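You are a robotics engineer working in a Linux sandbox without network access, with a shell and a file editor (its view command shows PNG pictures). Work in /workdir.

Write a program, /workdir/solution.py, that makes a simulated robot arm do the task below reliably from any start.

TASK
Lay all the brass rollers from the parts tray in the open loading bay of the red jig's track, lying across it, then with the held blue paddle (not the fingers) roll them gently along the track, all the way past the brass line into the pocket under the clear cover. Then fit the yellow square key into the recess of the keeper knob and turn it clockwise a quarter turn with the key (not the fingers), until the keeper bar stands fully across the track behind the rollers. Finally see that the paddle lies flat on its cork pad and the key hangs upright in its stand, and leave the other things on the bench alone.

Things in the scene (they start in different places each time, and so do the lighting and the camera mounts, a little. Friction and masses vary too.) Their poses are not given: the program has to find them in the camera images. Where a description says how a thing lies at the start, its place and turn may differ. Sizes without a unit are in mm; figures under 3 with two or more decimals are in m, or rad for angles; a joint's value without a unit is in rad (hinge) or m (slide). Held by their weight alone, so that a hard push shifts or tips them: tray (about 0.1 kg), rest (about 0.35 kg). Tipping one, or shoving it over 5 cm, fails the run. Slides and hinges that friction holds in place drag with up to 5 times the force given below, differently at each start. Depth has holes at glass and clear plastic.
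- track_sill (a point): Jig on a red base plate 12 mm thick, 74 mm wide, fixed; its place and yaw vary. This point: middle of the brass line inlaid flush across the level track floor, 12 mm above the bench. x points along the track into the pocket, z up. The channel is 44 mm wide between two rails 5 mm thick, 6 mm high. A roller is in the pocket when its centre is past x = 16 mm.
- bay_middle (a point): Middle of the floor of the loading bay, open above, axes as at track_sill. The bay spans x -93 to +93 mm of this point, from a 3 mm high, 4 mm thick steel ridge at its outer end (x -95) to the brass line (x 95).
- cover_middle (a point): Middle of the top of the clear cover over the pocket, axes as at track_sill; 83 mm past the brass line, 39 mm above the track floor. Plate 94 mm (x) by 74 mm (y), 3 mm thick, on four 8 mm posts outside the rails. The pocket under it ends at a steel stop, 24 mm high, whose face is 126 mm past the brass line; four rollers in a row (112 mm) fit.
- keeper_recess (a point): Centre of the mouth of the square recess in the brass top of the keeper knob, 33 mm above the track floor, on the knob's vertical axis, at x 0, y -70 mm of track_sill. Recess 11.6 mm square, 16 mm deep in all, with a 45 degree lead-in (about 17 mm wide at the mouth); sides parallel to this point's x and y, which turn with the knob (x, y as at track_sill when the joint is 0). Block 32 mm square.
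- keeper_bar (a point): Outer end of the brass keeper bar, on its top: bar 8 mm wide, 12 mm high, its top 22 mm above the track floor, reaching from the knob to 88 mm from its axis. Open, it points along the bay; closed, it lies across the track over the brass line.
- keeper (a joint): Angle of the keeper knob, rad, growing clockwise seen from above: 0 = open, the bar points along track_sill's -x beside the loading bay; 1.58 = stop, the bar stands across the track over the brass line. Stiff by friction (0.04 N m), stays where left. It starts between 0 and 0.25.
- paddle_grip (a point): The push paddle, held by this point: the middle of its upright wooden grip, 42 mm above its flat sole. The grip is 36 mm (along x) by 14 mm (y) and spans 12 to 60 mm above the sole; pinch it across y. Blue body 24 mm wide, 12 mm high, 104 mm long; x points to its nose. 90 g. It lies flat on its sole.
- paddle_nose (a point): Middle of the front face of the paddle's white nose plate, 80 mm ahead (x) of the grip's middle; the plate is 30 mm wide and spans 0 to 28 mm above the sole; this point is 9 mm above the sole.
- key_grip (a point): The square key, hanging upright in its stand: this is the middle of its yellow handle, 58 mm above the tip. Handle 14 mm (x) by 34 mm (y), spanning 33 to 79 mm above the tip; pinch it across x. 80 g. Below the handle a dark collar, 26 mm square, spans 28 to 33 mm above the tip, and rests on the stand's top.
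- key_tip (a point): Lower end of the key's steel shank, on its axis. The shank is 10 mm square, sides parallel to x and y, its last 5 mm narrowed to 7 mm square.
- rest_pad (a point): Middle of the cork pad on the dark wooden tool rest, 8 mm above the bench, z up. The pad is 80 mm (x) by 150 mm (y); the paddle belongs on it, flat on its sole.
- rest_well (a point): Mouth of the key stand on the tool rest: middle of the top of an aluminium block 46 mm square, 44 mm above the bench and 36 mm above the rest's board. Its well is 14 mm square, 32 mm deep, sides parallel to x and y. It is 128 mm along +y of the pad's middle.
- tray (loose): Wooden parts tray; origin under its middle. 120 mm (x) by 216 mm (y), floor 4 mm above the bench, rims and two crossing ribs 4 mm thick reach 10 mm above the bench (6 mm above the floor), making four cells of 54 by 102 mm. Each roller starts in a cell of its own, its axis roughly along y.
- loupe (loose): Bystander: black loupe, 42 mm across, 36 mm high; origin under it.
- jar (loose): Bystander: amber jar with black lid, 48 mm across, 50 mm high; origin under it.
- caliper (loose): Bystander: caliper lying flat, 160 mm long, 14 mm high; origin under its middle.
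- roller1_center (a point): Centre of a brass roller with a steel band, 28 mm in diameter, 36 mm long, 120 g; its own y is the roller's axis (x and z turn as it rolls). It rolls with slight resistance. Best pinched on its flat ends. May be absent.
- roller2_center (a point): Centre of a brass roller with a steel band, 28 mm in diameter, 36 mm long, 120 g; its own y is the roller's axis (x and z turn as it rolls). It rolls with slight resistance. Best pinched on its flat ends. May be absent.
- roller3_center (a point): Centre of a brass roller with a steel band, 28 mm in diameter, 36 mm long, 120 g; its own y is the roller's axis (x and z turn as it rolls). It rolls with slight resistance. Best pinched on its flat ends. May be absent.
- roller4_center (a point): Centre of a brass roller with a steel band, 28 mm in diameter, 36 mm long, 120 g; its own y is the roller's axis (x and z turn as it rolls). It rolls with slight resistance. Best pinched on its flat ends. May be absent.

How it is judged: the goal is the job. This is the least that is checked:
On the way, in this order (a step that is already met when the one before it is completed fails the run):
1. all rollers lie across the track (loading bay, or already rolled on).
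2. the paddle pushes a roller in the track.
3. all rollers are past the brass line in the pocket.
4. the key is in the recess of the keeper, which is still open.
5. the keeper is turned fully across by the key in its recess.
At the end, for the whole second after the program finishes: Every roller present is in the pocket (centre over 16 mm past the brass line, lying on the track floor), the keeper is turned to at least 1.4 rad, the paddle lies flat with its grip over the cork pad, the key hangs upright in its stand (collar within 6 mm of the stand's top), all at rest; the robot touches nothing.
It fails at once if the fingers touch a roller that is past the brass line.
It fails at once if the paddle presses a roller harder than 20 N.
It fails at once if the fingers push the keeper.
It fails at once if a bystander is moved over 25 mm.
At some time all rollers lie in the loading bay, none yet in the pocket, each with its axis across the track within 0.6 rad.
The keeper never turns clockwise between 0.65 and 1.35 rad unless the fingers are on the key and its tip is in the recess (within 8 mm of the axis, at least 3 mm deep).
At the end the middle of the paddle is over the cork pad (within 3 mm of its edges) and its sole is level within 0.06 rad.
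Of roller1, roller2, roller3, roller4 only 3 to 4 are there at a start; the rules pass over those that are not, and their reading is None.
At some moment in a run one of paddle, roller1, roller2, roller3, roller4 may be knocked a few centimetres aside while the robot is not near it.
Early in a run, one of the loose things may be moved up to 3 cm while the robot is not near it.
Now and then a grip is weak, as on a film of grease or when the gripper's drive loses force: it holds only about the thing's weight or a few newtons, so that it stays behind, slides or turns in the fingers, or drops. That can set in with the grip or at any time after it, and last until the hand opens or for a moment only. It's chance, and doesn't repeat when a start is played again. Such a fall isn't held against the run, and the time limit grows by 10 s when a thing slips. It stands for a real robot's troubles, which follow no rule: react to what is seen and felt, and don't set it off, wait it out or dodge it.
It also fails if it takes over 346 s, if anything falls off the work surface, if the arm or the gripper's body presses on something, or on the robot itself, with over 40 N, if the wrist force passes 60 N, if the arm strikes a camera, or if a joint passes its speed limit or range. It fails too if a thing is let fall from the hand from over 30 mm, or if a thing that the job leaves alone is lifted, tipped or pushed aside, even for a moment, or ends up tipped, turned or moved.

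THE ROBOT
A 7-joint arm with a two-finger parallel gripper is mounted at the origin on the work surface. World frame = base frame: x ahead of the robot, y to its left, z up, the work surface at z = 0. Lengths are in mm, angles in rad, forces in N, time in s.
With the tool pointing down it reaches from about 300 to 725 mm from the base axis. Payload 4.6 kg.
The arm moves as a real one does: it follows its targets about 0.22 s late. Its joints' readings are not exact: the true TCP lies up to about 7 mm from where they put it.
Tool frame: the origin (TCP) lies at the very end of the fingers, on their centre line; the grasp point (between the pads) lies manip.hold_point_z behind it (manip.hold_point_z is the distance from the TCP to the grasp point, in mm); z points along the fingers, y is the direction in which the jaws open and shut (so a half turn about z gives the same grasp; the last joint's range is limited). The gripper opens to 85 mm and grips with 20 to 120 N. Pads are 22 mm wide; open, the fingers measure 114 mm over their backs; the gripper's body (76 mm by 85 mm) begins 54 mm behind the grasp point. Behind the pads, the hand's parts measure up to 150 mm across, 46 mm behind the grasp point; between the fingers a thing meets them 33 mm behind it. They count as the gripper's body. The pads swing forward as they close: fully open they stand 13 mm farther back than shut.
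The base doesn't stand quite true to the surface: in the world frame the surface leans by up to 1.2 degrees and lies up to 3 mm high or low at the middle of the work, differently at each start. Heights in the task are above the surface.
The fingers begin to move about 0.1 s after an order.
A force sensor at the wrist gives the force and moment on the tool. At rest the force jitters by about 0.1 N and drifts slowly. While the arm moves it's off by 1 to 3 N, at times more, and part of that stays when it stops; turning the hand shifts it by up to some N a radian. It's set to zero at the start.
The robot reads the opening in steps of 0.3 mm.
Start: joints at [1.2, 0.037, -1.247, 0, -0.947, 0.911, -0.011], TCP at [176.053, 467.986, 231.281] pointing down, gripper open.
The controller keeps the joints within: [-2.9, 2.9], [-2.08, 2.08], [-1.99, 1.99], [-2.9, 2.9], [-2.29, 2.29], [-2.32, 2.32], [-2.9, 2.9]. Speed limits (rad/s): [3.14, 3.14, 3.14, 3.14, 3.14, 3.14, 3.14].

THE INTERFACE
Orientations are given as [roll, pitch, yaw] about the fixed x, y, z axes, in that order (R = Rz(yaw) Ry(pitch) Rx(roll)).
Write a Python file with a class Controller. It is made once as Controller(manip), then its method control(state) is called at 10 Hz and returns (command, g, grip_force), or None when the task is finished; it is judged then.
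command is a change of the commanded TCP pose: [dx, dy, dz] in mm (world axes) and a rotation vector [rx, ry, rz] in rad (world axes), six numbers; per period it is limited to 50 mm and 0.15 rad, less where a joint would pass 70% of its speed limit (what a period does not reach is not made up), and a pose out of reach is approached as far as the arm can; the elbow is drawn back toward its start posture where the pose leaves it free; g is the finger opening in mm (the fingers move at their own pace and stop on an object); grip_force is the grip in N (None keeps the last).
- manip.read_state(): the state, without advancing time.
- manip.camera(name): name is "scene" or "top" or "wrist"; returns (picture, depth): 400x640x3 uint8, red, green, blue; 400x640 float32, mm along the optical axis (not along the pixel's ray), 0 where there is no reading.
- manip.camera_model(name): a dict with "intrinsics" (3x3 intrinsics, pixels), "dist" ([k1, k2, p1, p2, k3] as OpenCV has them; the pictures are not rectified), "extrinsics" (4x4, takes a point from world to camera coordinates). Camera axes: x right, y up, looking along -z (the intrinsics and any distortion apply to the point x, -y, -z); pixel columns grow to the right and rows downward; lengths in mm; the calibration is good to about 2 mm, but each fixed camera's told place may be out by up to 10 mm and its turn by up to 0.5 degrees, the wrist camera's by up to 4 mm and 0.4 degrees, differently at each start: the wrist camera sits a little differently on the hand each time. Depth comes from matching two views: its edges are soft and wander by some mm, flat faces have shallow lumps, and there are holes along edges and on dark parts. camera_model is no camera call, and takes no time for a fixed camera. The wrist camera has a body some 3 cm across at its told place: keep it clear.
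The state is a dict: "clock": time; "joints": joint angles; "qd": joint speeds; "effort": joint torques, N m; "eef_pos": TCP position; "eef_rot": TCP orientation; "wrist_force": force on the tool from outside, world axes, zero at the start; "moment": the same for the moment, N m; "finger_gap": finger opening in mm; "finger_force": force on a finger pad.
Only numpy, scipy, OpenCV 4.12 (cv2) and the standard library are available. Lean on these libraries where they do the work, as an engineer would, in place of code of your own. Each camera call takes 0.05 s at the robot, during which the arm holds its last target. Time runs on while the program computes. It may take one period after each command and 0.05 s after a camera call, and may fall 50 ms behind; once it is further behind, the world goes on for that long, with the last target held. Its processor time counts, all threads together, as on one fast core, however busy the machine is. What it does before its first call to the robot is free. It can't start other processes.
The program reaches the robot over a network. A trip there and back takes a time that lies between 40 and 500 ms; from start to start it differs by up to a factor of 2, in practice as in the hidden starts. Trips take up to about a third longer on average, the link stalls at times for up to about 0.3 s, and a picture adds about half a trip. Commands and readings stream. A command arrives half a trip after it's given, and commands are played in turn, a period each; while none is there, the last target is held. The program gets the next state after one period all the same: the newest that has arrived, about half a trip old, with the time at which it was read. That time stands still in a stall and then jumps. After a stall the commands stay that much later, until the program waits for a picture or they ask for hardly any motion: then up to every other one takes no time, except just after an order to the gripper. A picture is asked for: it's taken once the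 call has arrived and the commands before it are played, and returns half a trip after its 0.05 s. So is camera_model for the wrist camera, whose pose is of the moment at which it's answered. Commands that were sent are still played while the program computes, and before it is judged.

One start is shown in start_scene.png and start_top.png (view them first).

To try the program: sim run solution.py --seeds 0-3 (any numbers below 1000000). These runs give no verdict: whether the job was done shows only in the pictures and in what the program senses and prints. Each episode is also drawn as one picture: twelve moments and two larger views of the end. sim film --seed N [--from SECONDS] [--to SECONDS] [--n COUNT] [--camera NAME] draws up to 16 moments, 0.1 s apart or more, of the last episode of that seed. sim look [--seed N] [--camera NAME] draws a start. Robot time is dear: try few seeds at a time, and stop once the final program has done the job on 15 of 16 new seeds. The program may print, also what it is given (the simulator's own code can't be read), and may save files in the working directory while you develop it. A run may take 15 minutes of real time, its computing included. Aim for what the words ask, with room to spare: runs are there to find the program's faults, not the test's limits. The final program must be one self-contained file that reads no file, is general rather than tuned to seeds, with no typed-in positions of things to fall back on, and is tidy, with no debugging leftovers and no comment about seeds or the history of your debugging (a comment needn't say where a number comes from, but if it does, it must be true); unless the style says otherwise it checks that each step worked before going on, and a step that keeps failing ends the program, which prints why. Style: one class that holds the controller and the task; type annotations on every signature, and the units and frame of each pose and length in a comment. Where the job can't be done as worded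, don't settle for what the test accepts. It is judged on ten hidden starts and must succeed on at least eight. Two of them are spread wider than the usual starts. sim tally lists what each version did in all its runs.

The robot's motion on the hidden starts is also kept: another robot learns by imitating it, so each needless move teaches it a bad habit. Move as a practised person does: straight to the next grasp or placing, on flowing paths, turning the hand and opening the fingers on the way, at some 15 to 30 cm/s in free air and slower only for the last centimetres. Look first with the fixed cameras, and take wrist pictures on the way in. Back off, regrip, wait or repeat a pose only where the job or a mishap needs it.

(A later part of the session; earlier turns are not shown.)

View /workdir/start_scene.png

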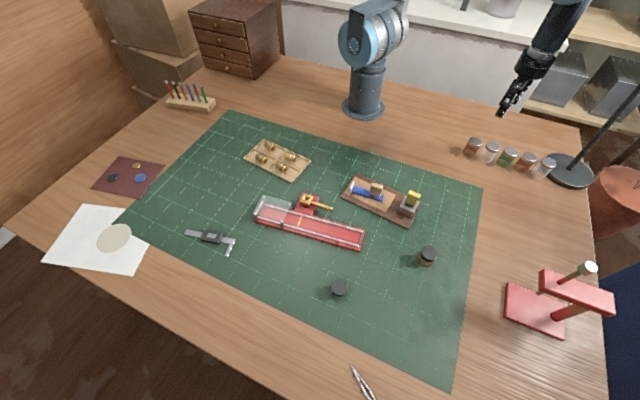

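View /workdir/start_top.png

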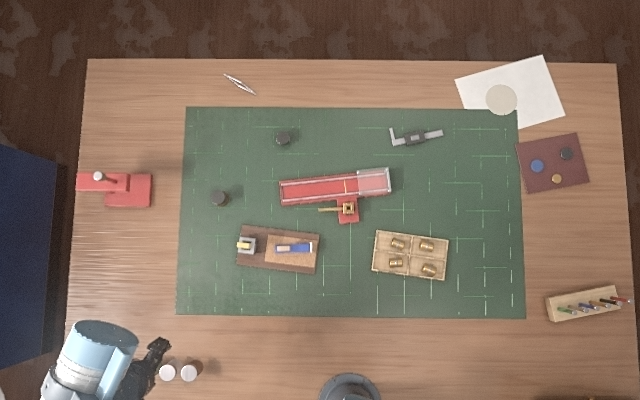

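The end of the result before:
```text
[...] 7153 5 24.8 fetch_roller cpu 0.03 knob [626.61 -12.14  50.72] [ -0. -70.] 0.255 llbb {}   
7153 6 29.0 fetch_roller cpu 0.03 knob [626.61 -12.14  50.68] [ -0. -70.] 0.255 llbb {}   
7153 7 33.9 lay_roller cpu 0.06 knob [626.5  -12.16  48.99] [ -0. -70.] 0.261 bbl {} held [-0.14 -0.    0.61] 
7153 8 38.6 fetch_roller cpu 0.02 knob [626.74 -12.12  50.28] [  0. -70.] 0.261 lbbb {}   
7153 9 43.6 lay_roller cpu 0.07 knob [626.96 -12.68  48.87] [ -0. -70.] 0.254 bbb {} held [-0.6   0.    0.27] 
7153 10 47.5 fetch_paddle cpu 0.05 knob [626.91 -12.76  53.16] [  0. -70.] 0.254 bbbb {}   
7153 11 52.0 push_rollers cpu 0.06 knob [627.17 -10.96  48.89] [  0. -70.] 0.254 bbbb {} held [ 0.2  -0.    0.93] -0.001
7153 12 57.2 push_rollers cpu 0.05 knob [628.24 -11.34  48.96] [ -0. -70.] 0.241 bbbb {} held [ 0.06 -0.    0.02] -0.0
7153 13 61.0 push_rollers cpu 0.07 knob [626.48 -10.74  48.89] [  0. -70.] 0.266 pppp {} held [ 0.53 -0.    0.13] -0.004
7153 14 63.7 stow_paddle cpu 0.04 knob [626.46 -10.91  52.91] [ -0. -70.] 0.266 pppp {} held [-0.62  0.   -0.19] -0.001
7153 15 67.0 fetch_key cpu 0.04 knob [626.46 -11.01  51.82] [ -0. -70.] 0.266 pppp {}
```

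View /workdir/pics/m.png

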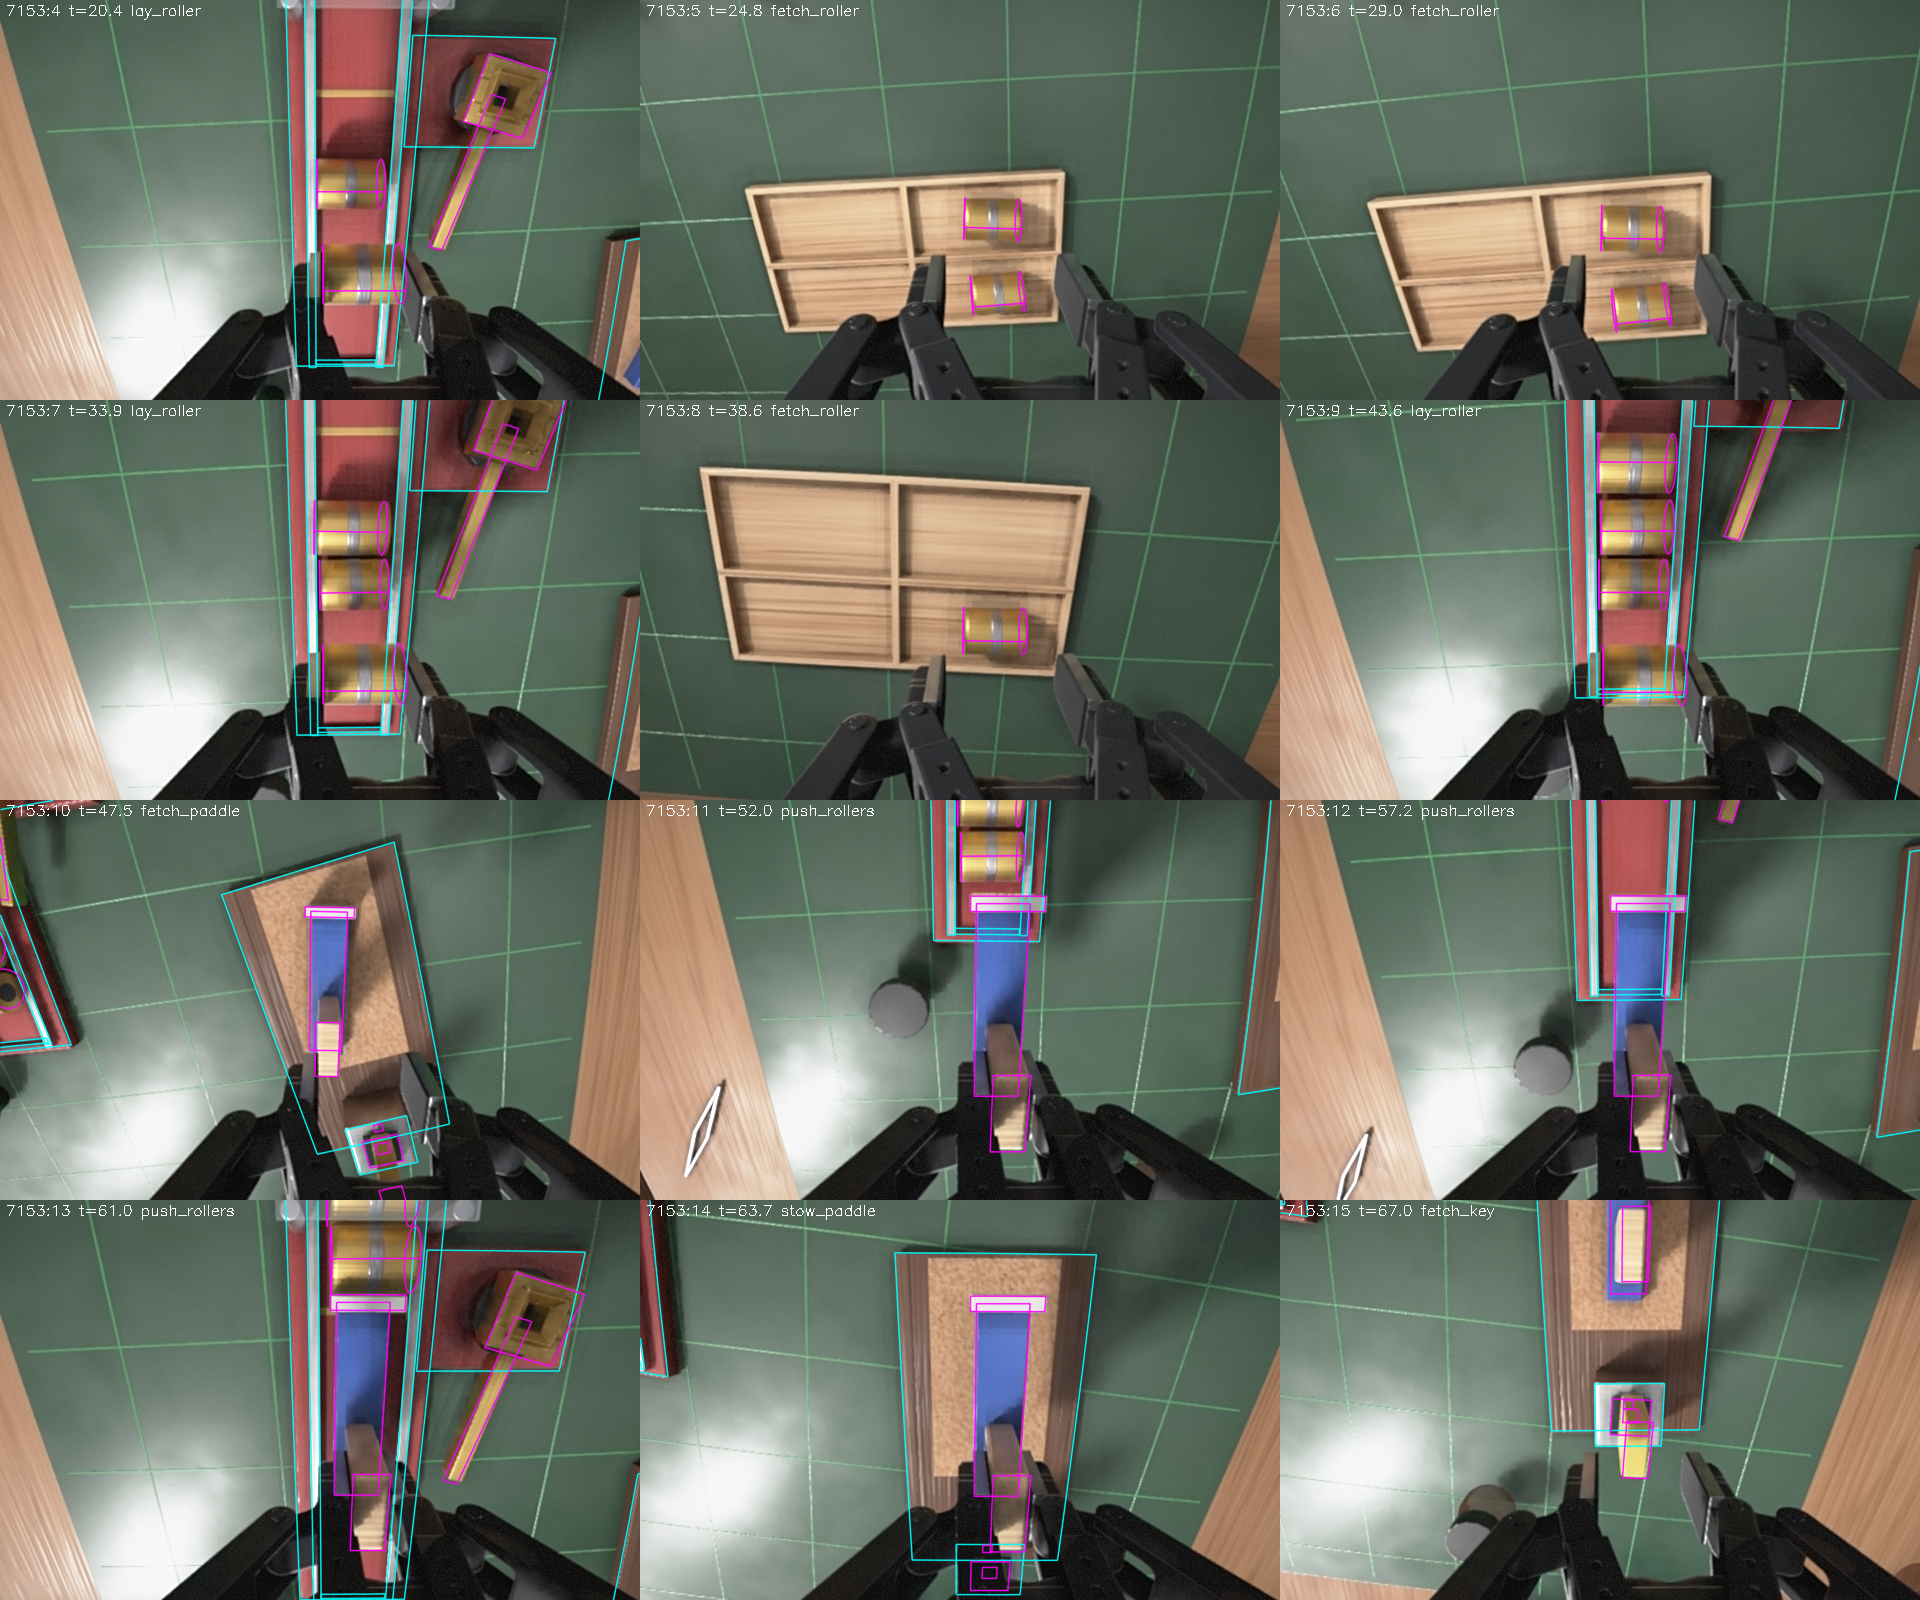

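```bash
cd /workdir && awk 'length>120{print FNR": "length}' solution.py; sim run solution.py --seeds 104-107 | grep -v drawn; sim tally | tail -1; ls -t pics | head -1
```

```text
seed 104: ran (89.42 s, 0.52 s of it while the program computed)
  peaks (forces smoothed over 0.04 s; joint_speed as a share of its limit): {'wrist_N': 14.51, 'joint_speed': 0.44}
  printed:
    Done: rollers in the pocket, keeper shut, paddle and key put away
seed 105: ran (74.36 s, 1.43 s of it while the program computed)
  peaks (forces smoothed over 0.04 s; joint_speed as a share of its limit): {'wrist_N': 13.41, 'joint_speed': 0.56}
  printed:
    29.8 s, fetch paddle: the fingers have no room around the paddle
    Done: rollers in the pocket, keeper shut, paddle and key put away
seed 106: ran (92.78 s, 1.14 s of it while the program computed)
  peaks (forces smoothed over 0.04 s; joint_speed as a share of its limit): {'wrist_N': 15.34, 'joint_speed': 0.52}
  printed:
    Done: rollers in the pocket, keeper shut, paddle and key put away
seed 107: ran (95.98 s, 1.17 s of it while the program computed)
  peaks (forces smoothed over 0.04 s; joint_speed as a share of its limit): {'wrist_N': 15.17, 'joint_speed': 0.59}
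  printed:
    70.0 s, push rollers: the grip faltered
    Done: rollers in the pocket, keeper shut, paddle and key put away
4 run
version 20, solution.py as it stands: 4 runs, on seeds 104-107; peak wrist force 15 N, highest fall 1 mm, largest shift of a thing to be left alone 0 mm
film_56_107.png
```

View /workdir/pics/film_56_104.png

View /workdir/pics/film_56_105.png

View /workdir/pics/film_56_106.png

View /workdir/pics/film_56_107.png

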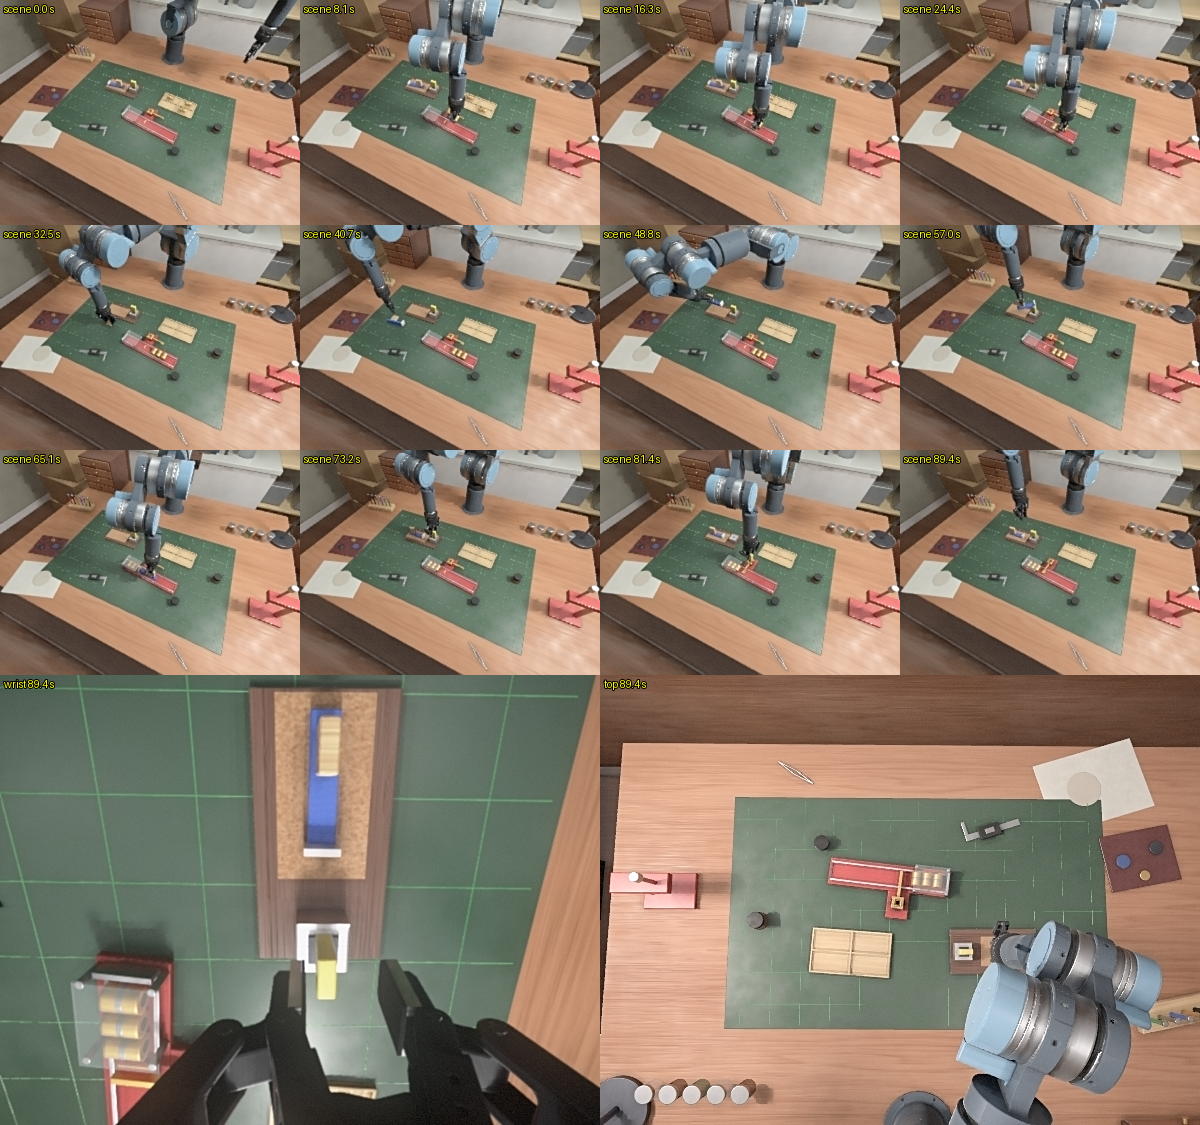

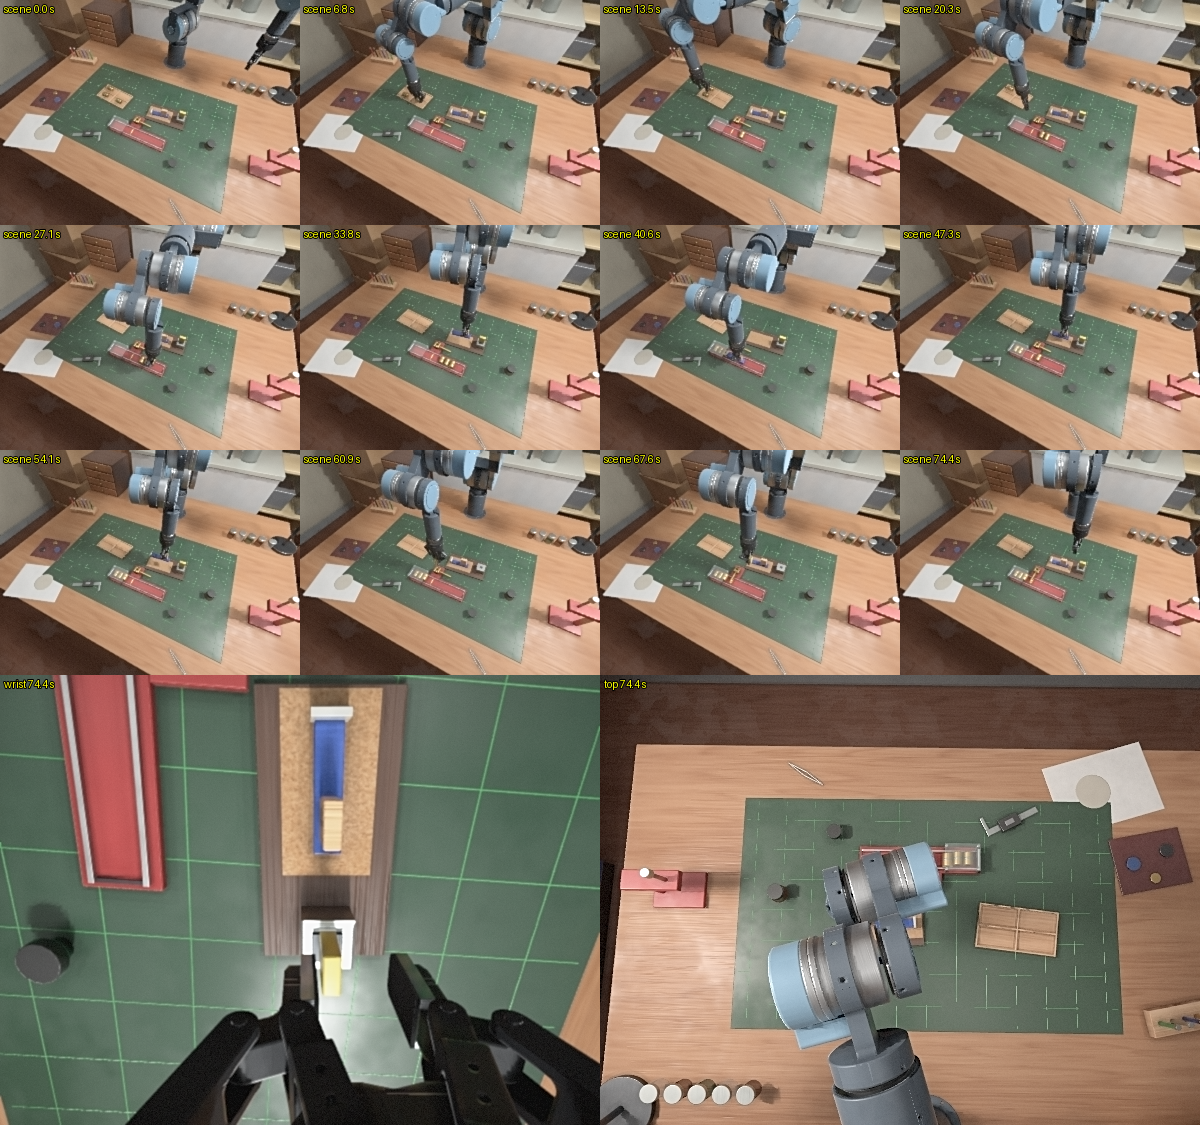

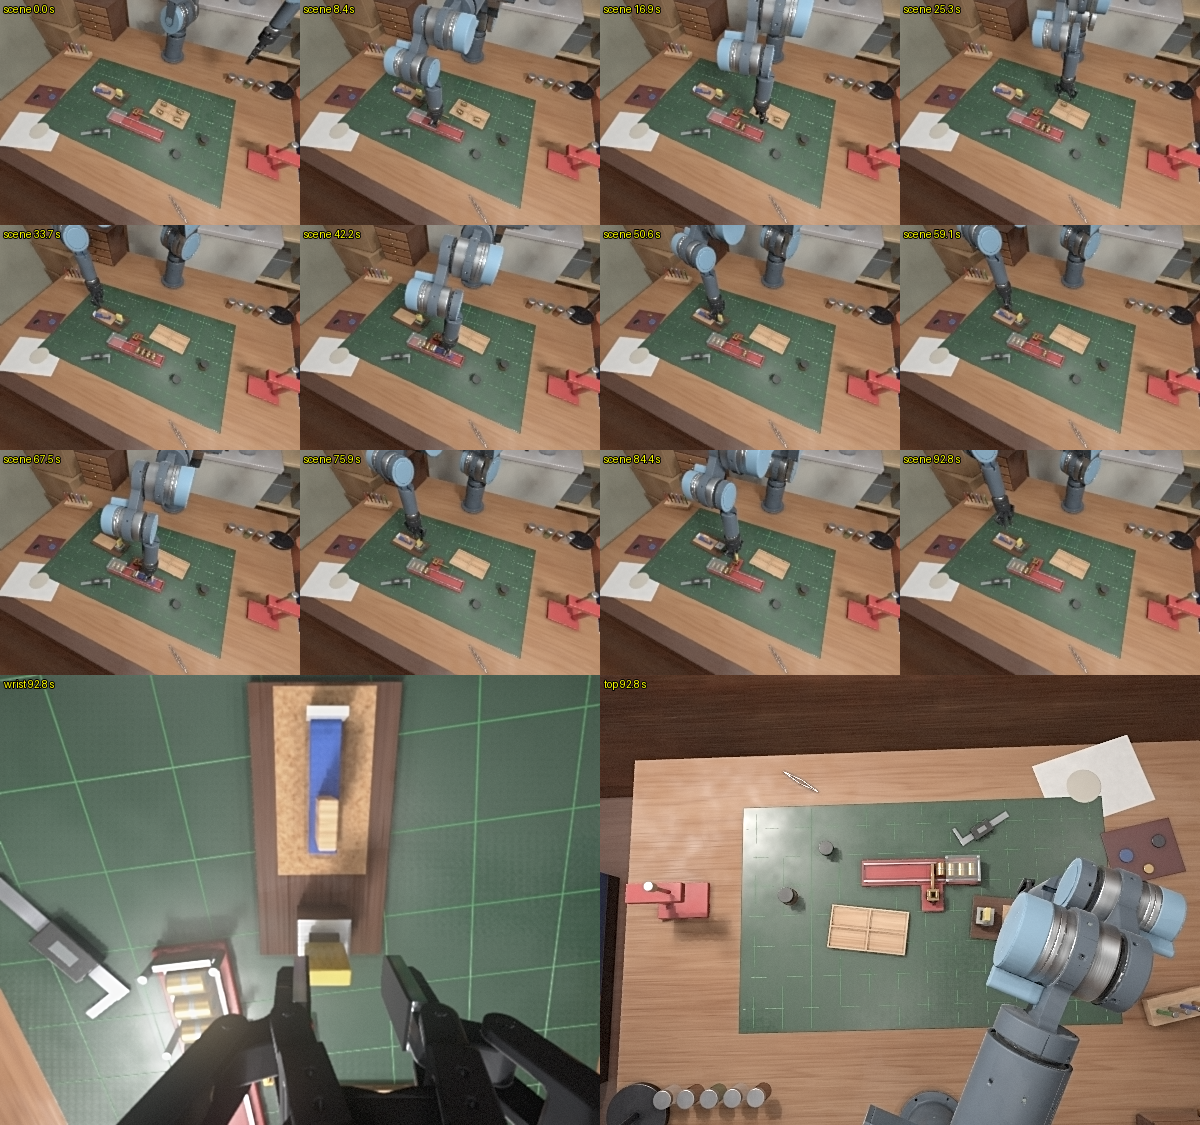

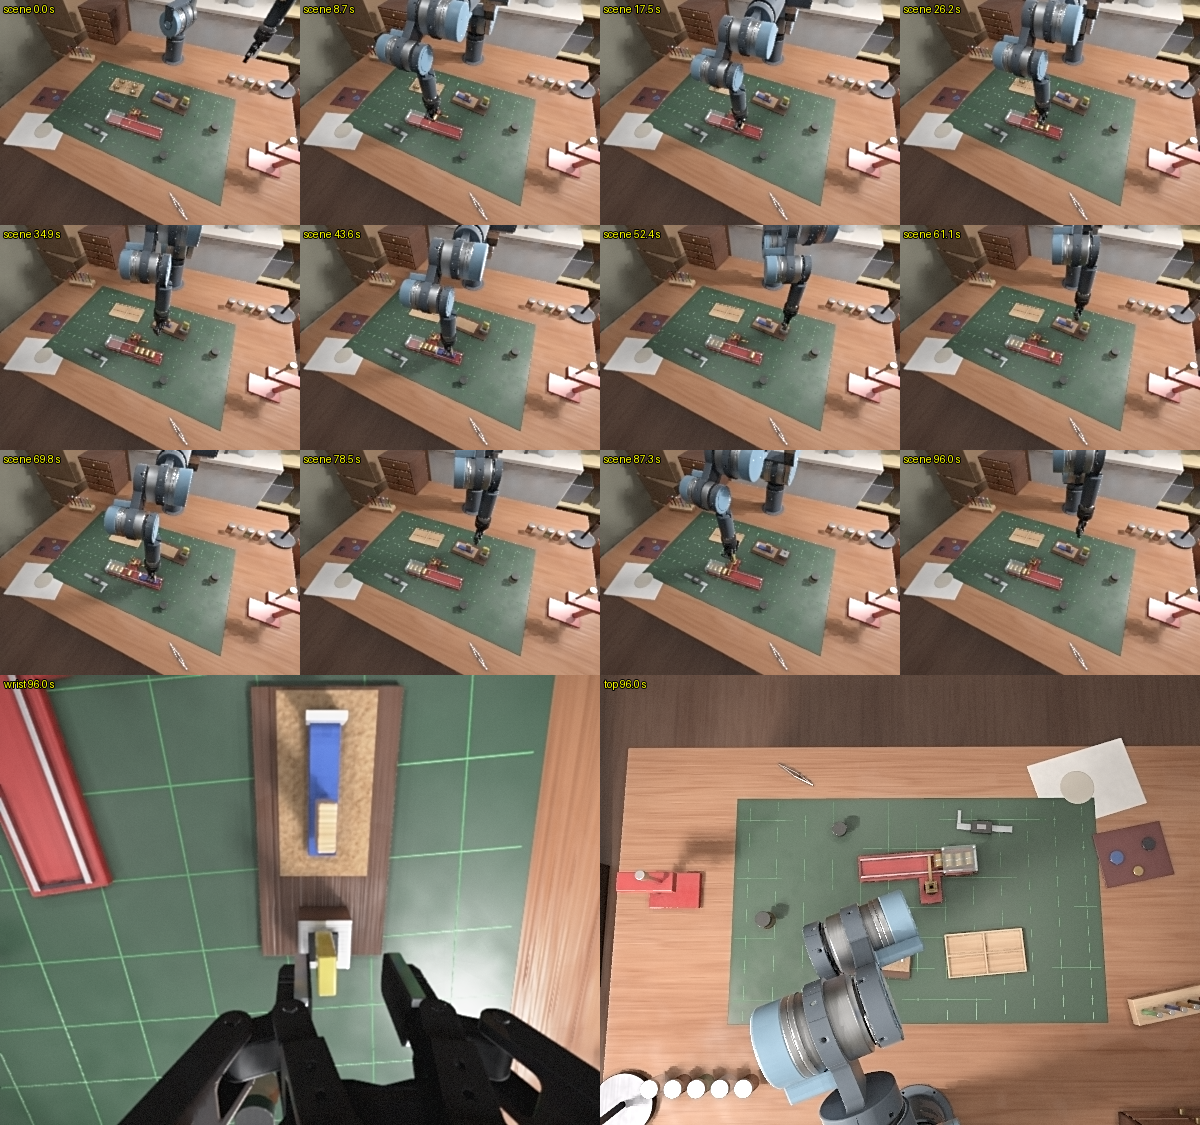

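```bash
cd /workdir && cat > dev/zoom.py <<'EOF'
import cv2,numpy as np,glob,os,sys
f=max(glob.glob(f'/workdir/pics/part_*_{sys.argv[1]}.png'),key=os.path.getmtime);im=cv2.imread(f)
def fr(k):
    t=im[225*(k//4):225*(k//4)+225,300*(k%4):300*(k%4)+300]
    o=cv2.resize(t[70:150,85:205],None,fx=3,fy=3,interpolation=cv2.INTER_CUBIC);o[:12,:70]=t[:12,:70];return o
cv2.imwrite(sys.argv[2],np.vstack([np.hstack([fr(4*r+k) for k in range(4)]) for r in range(im.shape[0]//225)]))
EOF
sim film --seed 106 --from 44 --to 51.5 --n 16 --camera scene; python3 dev/zoom.py 106 pics/m.png; sim film --seed 107 --from 46 --to 56.5 --n 16 --camera scene; python3 dev/zoom.py 107 pics/m2.png; sim film --seed 105 --from 28 --to 33.5 --n 12 --camera wrist
```

View /workdir/pics/m.png

View /workdir/pics/m2.png

```text
picture: /workdir/pics/part_6_106.png
picture: /workdir/pics/part_7_107.png
picture: /workdir/pics/part_8_105.png
```

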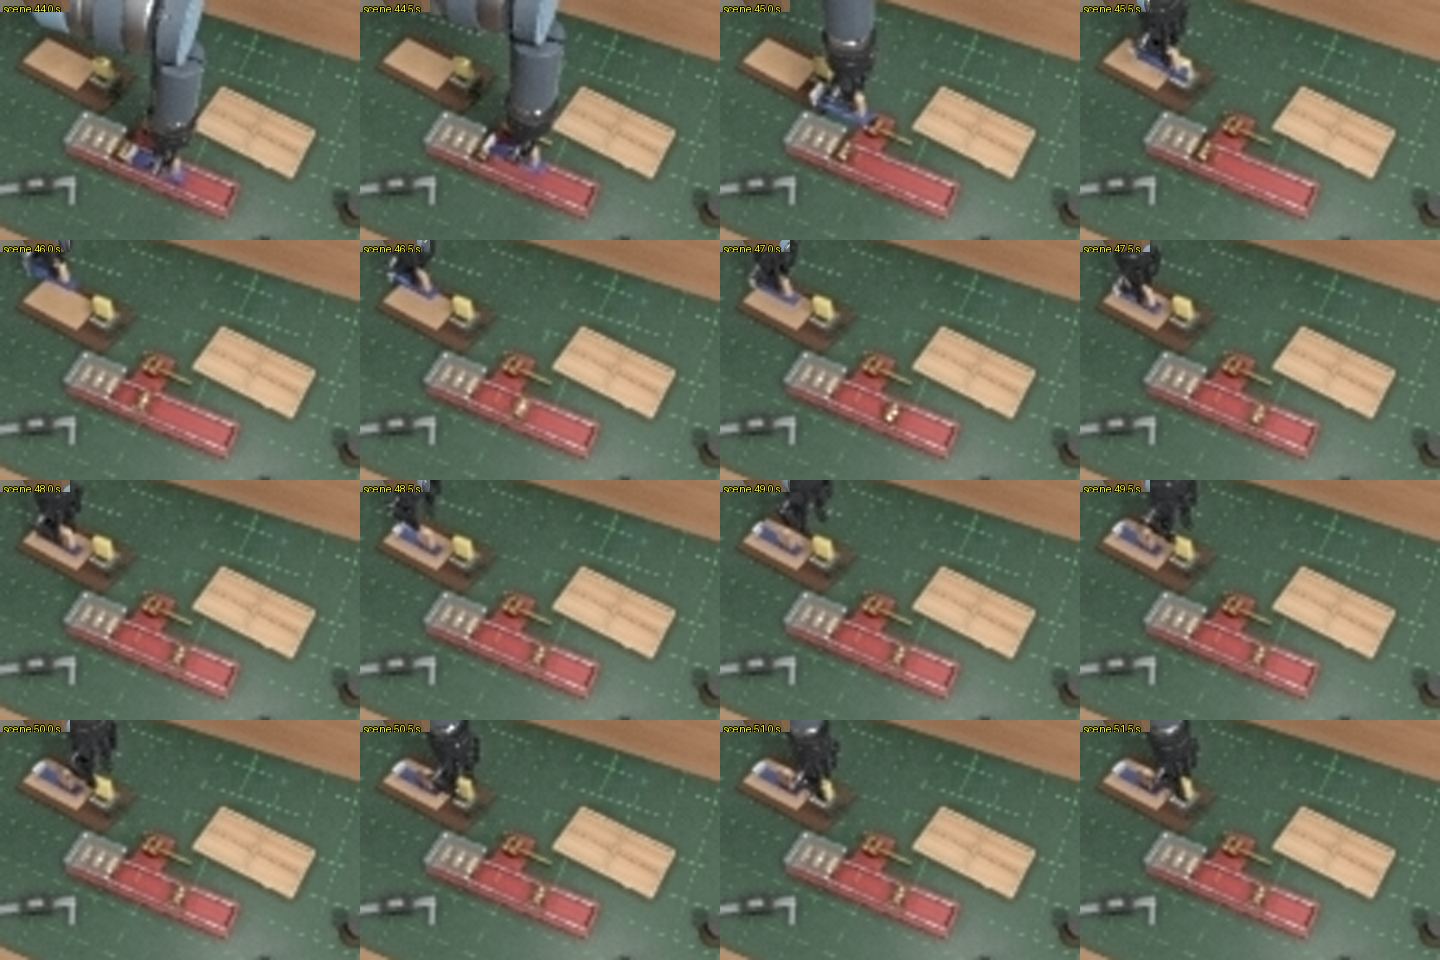

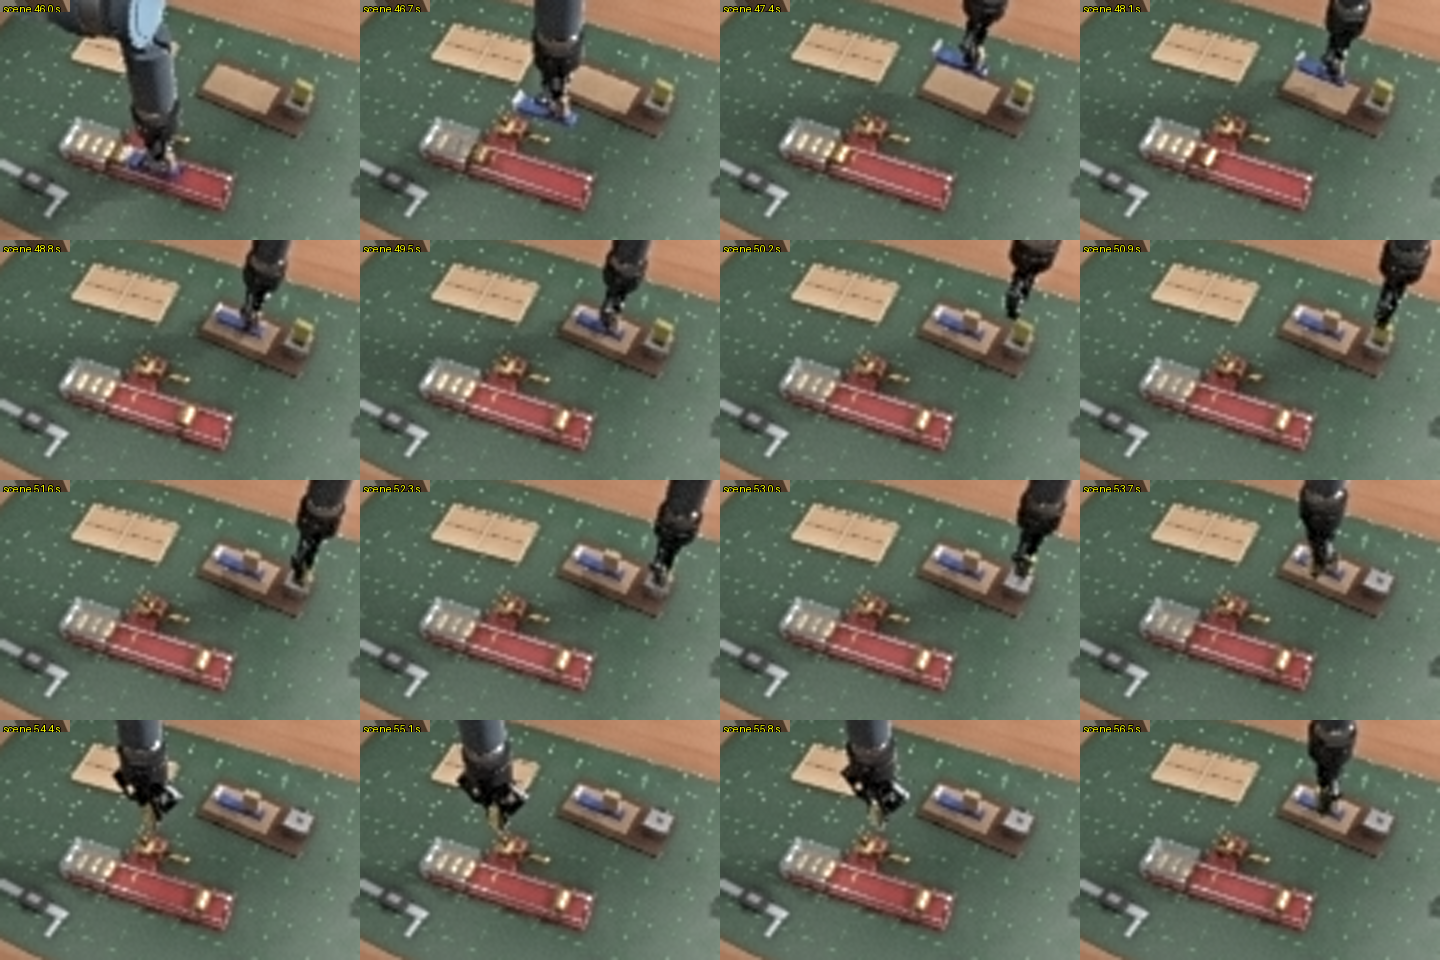

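View /workdir/pics/part_8_105.png

```bash
cd /workdir && sim run solution.py --seeds 108-111 | grep -v drawn; sim tally | tail -1; ls -t pics | head -1
```

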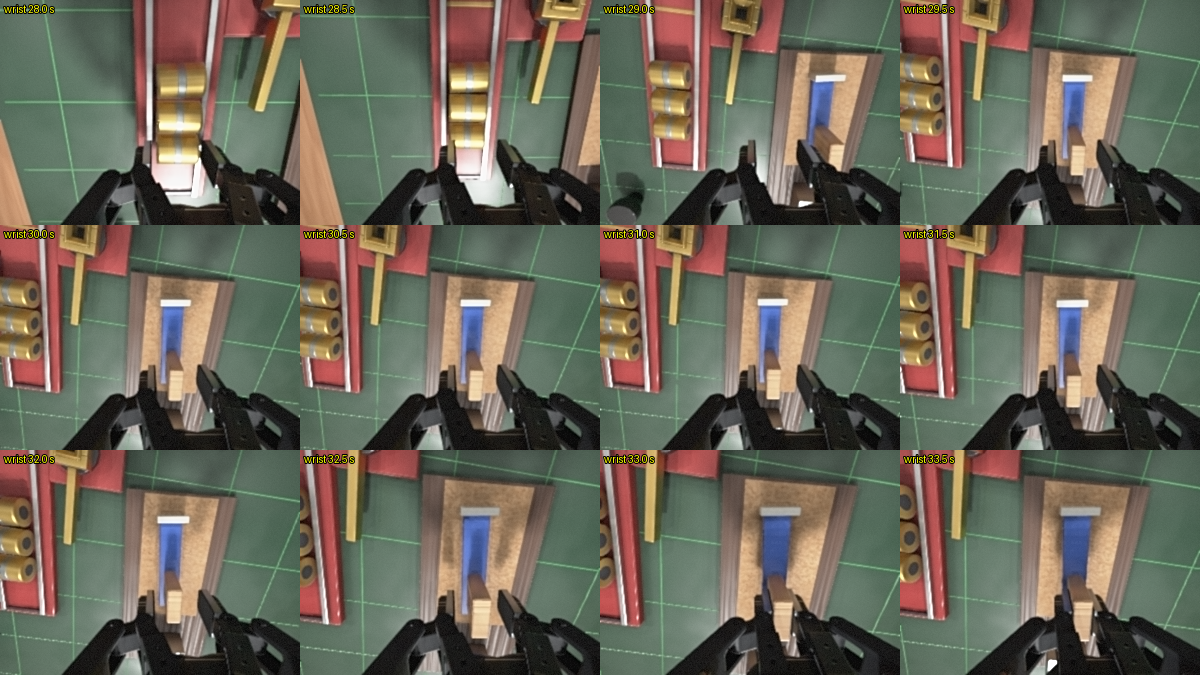

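```text
seed 108: ran (98.27 s, 1.04 s of it while the program computed)
  peaks (forces smoothed over 0.04 s; joint_speed as a share of its limit): {'wrist_N': 14.13, 'joint_speed': 0.59}
  printed:
    64.8 s, push rollers: the paddle slipped out of the fingers
    Done: rollers in the pocket, keeper shut, paddle and key put away
seed 109: ran (66.63 s, 0.41 s of it while the program computed)
  peaks (forces smoothed over 0.04 s; joint_speed as a share of its limit): {'wrist_N': 14.58, 'joint_speed': 0.42}
  printed:
    Done: rollers in the pocket, keeper shut, paddle and key put away
seed 110: ran (117.55 s, 1.53 s of it while the program computed)
  peaks (forces smoothed over 0.04 s; joint_speed as a share of its limit): {'wrist_N': 16.6, 'joint_speed': 0.41}
  printed:
    14.3 s, lay roller: the roller slipped out of the fingers
    64.5 s, push rollers: the hand ran into something
    77.7 s, push rollers: the hand ran into something
    90.6 s, push rollers: the hand ran into something
    103.4 s, push rollers: the hand ran into something
    116.0 s, push rollers: the hand ran into something
    Stopped: 'push rollers' keeps failing (10 tries, 5 mishaps)
seed 111: ran (69.89 s, 0.91 s of it while the program computed)
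  peaks (forces smoothed over 0.04 s; joint_speed as a share of its limit): {'wrist_N': 13.45, 'joint_speed': 0.46}
  printed:
    Done: rollers in the pocket, keeper shut, paddle and key put away
4 run
version 20, solution.py as it stands: 8 runs, on seeds 104-111; peak wrist force 17 N, highest fall 1 mm, largest shift of a thing to be left alone 0 mm
film_60_111.png
```

View /workdir/pics/film_60_110.png

```bash
cd /workdir && sim film --seed 110 --from 40 --to 66 --n 16 --camera wrist; cp $(ls -t pics/part_*_110.png | head -1) pics/m2.png
```

View /workdir/pics/m2.png

View /workdir/pics/film_60_108.png

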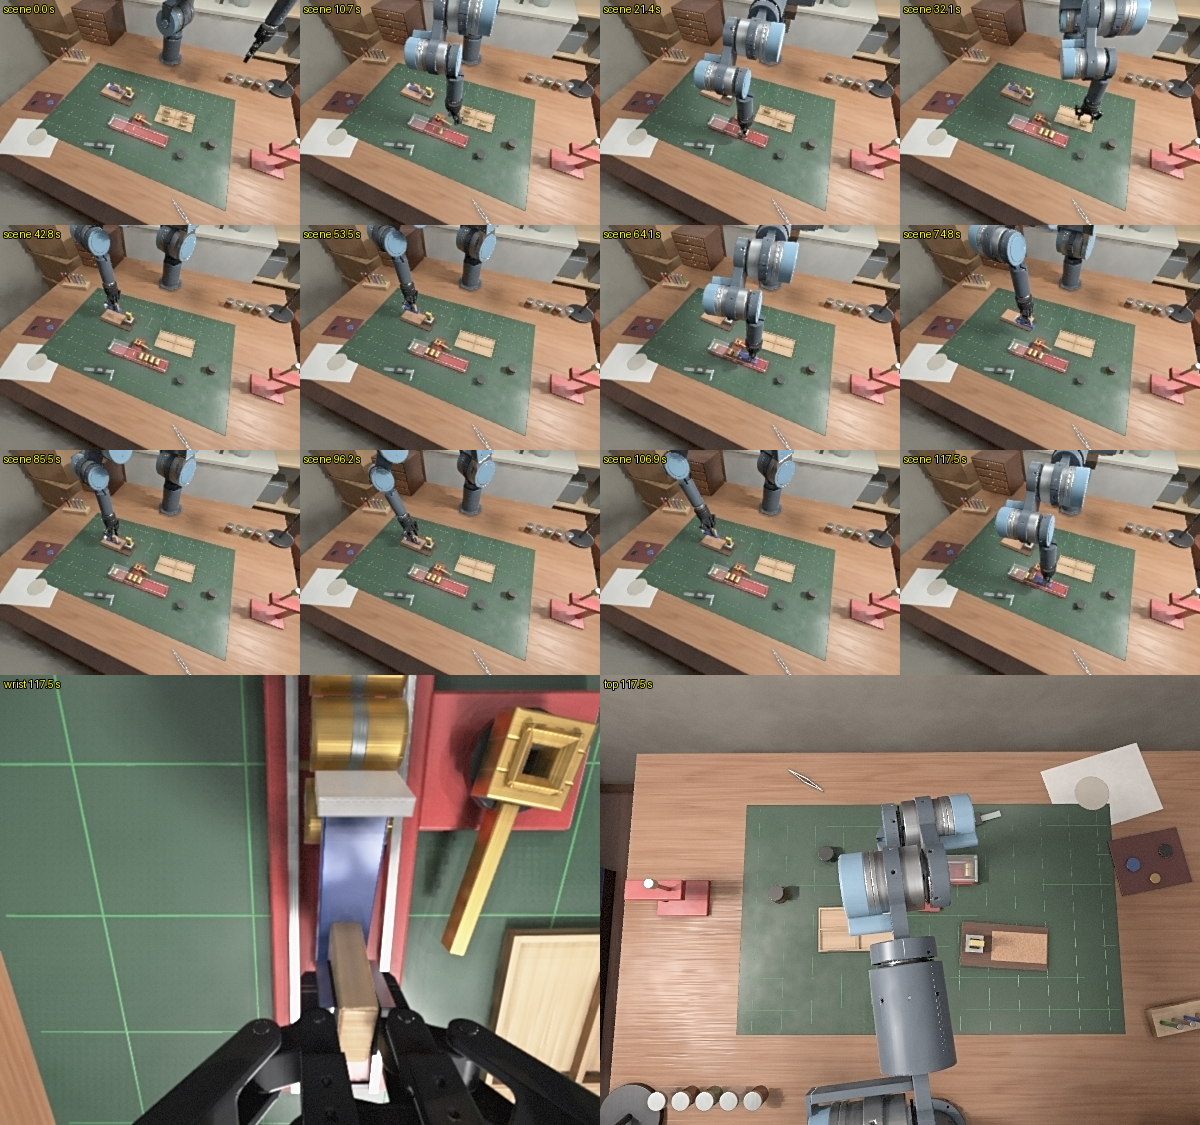

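```text
picture: /workdir/pics/part_9_110.png
```

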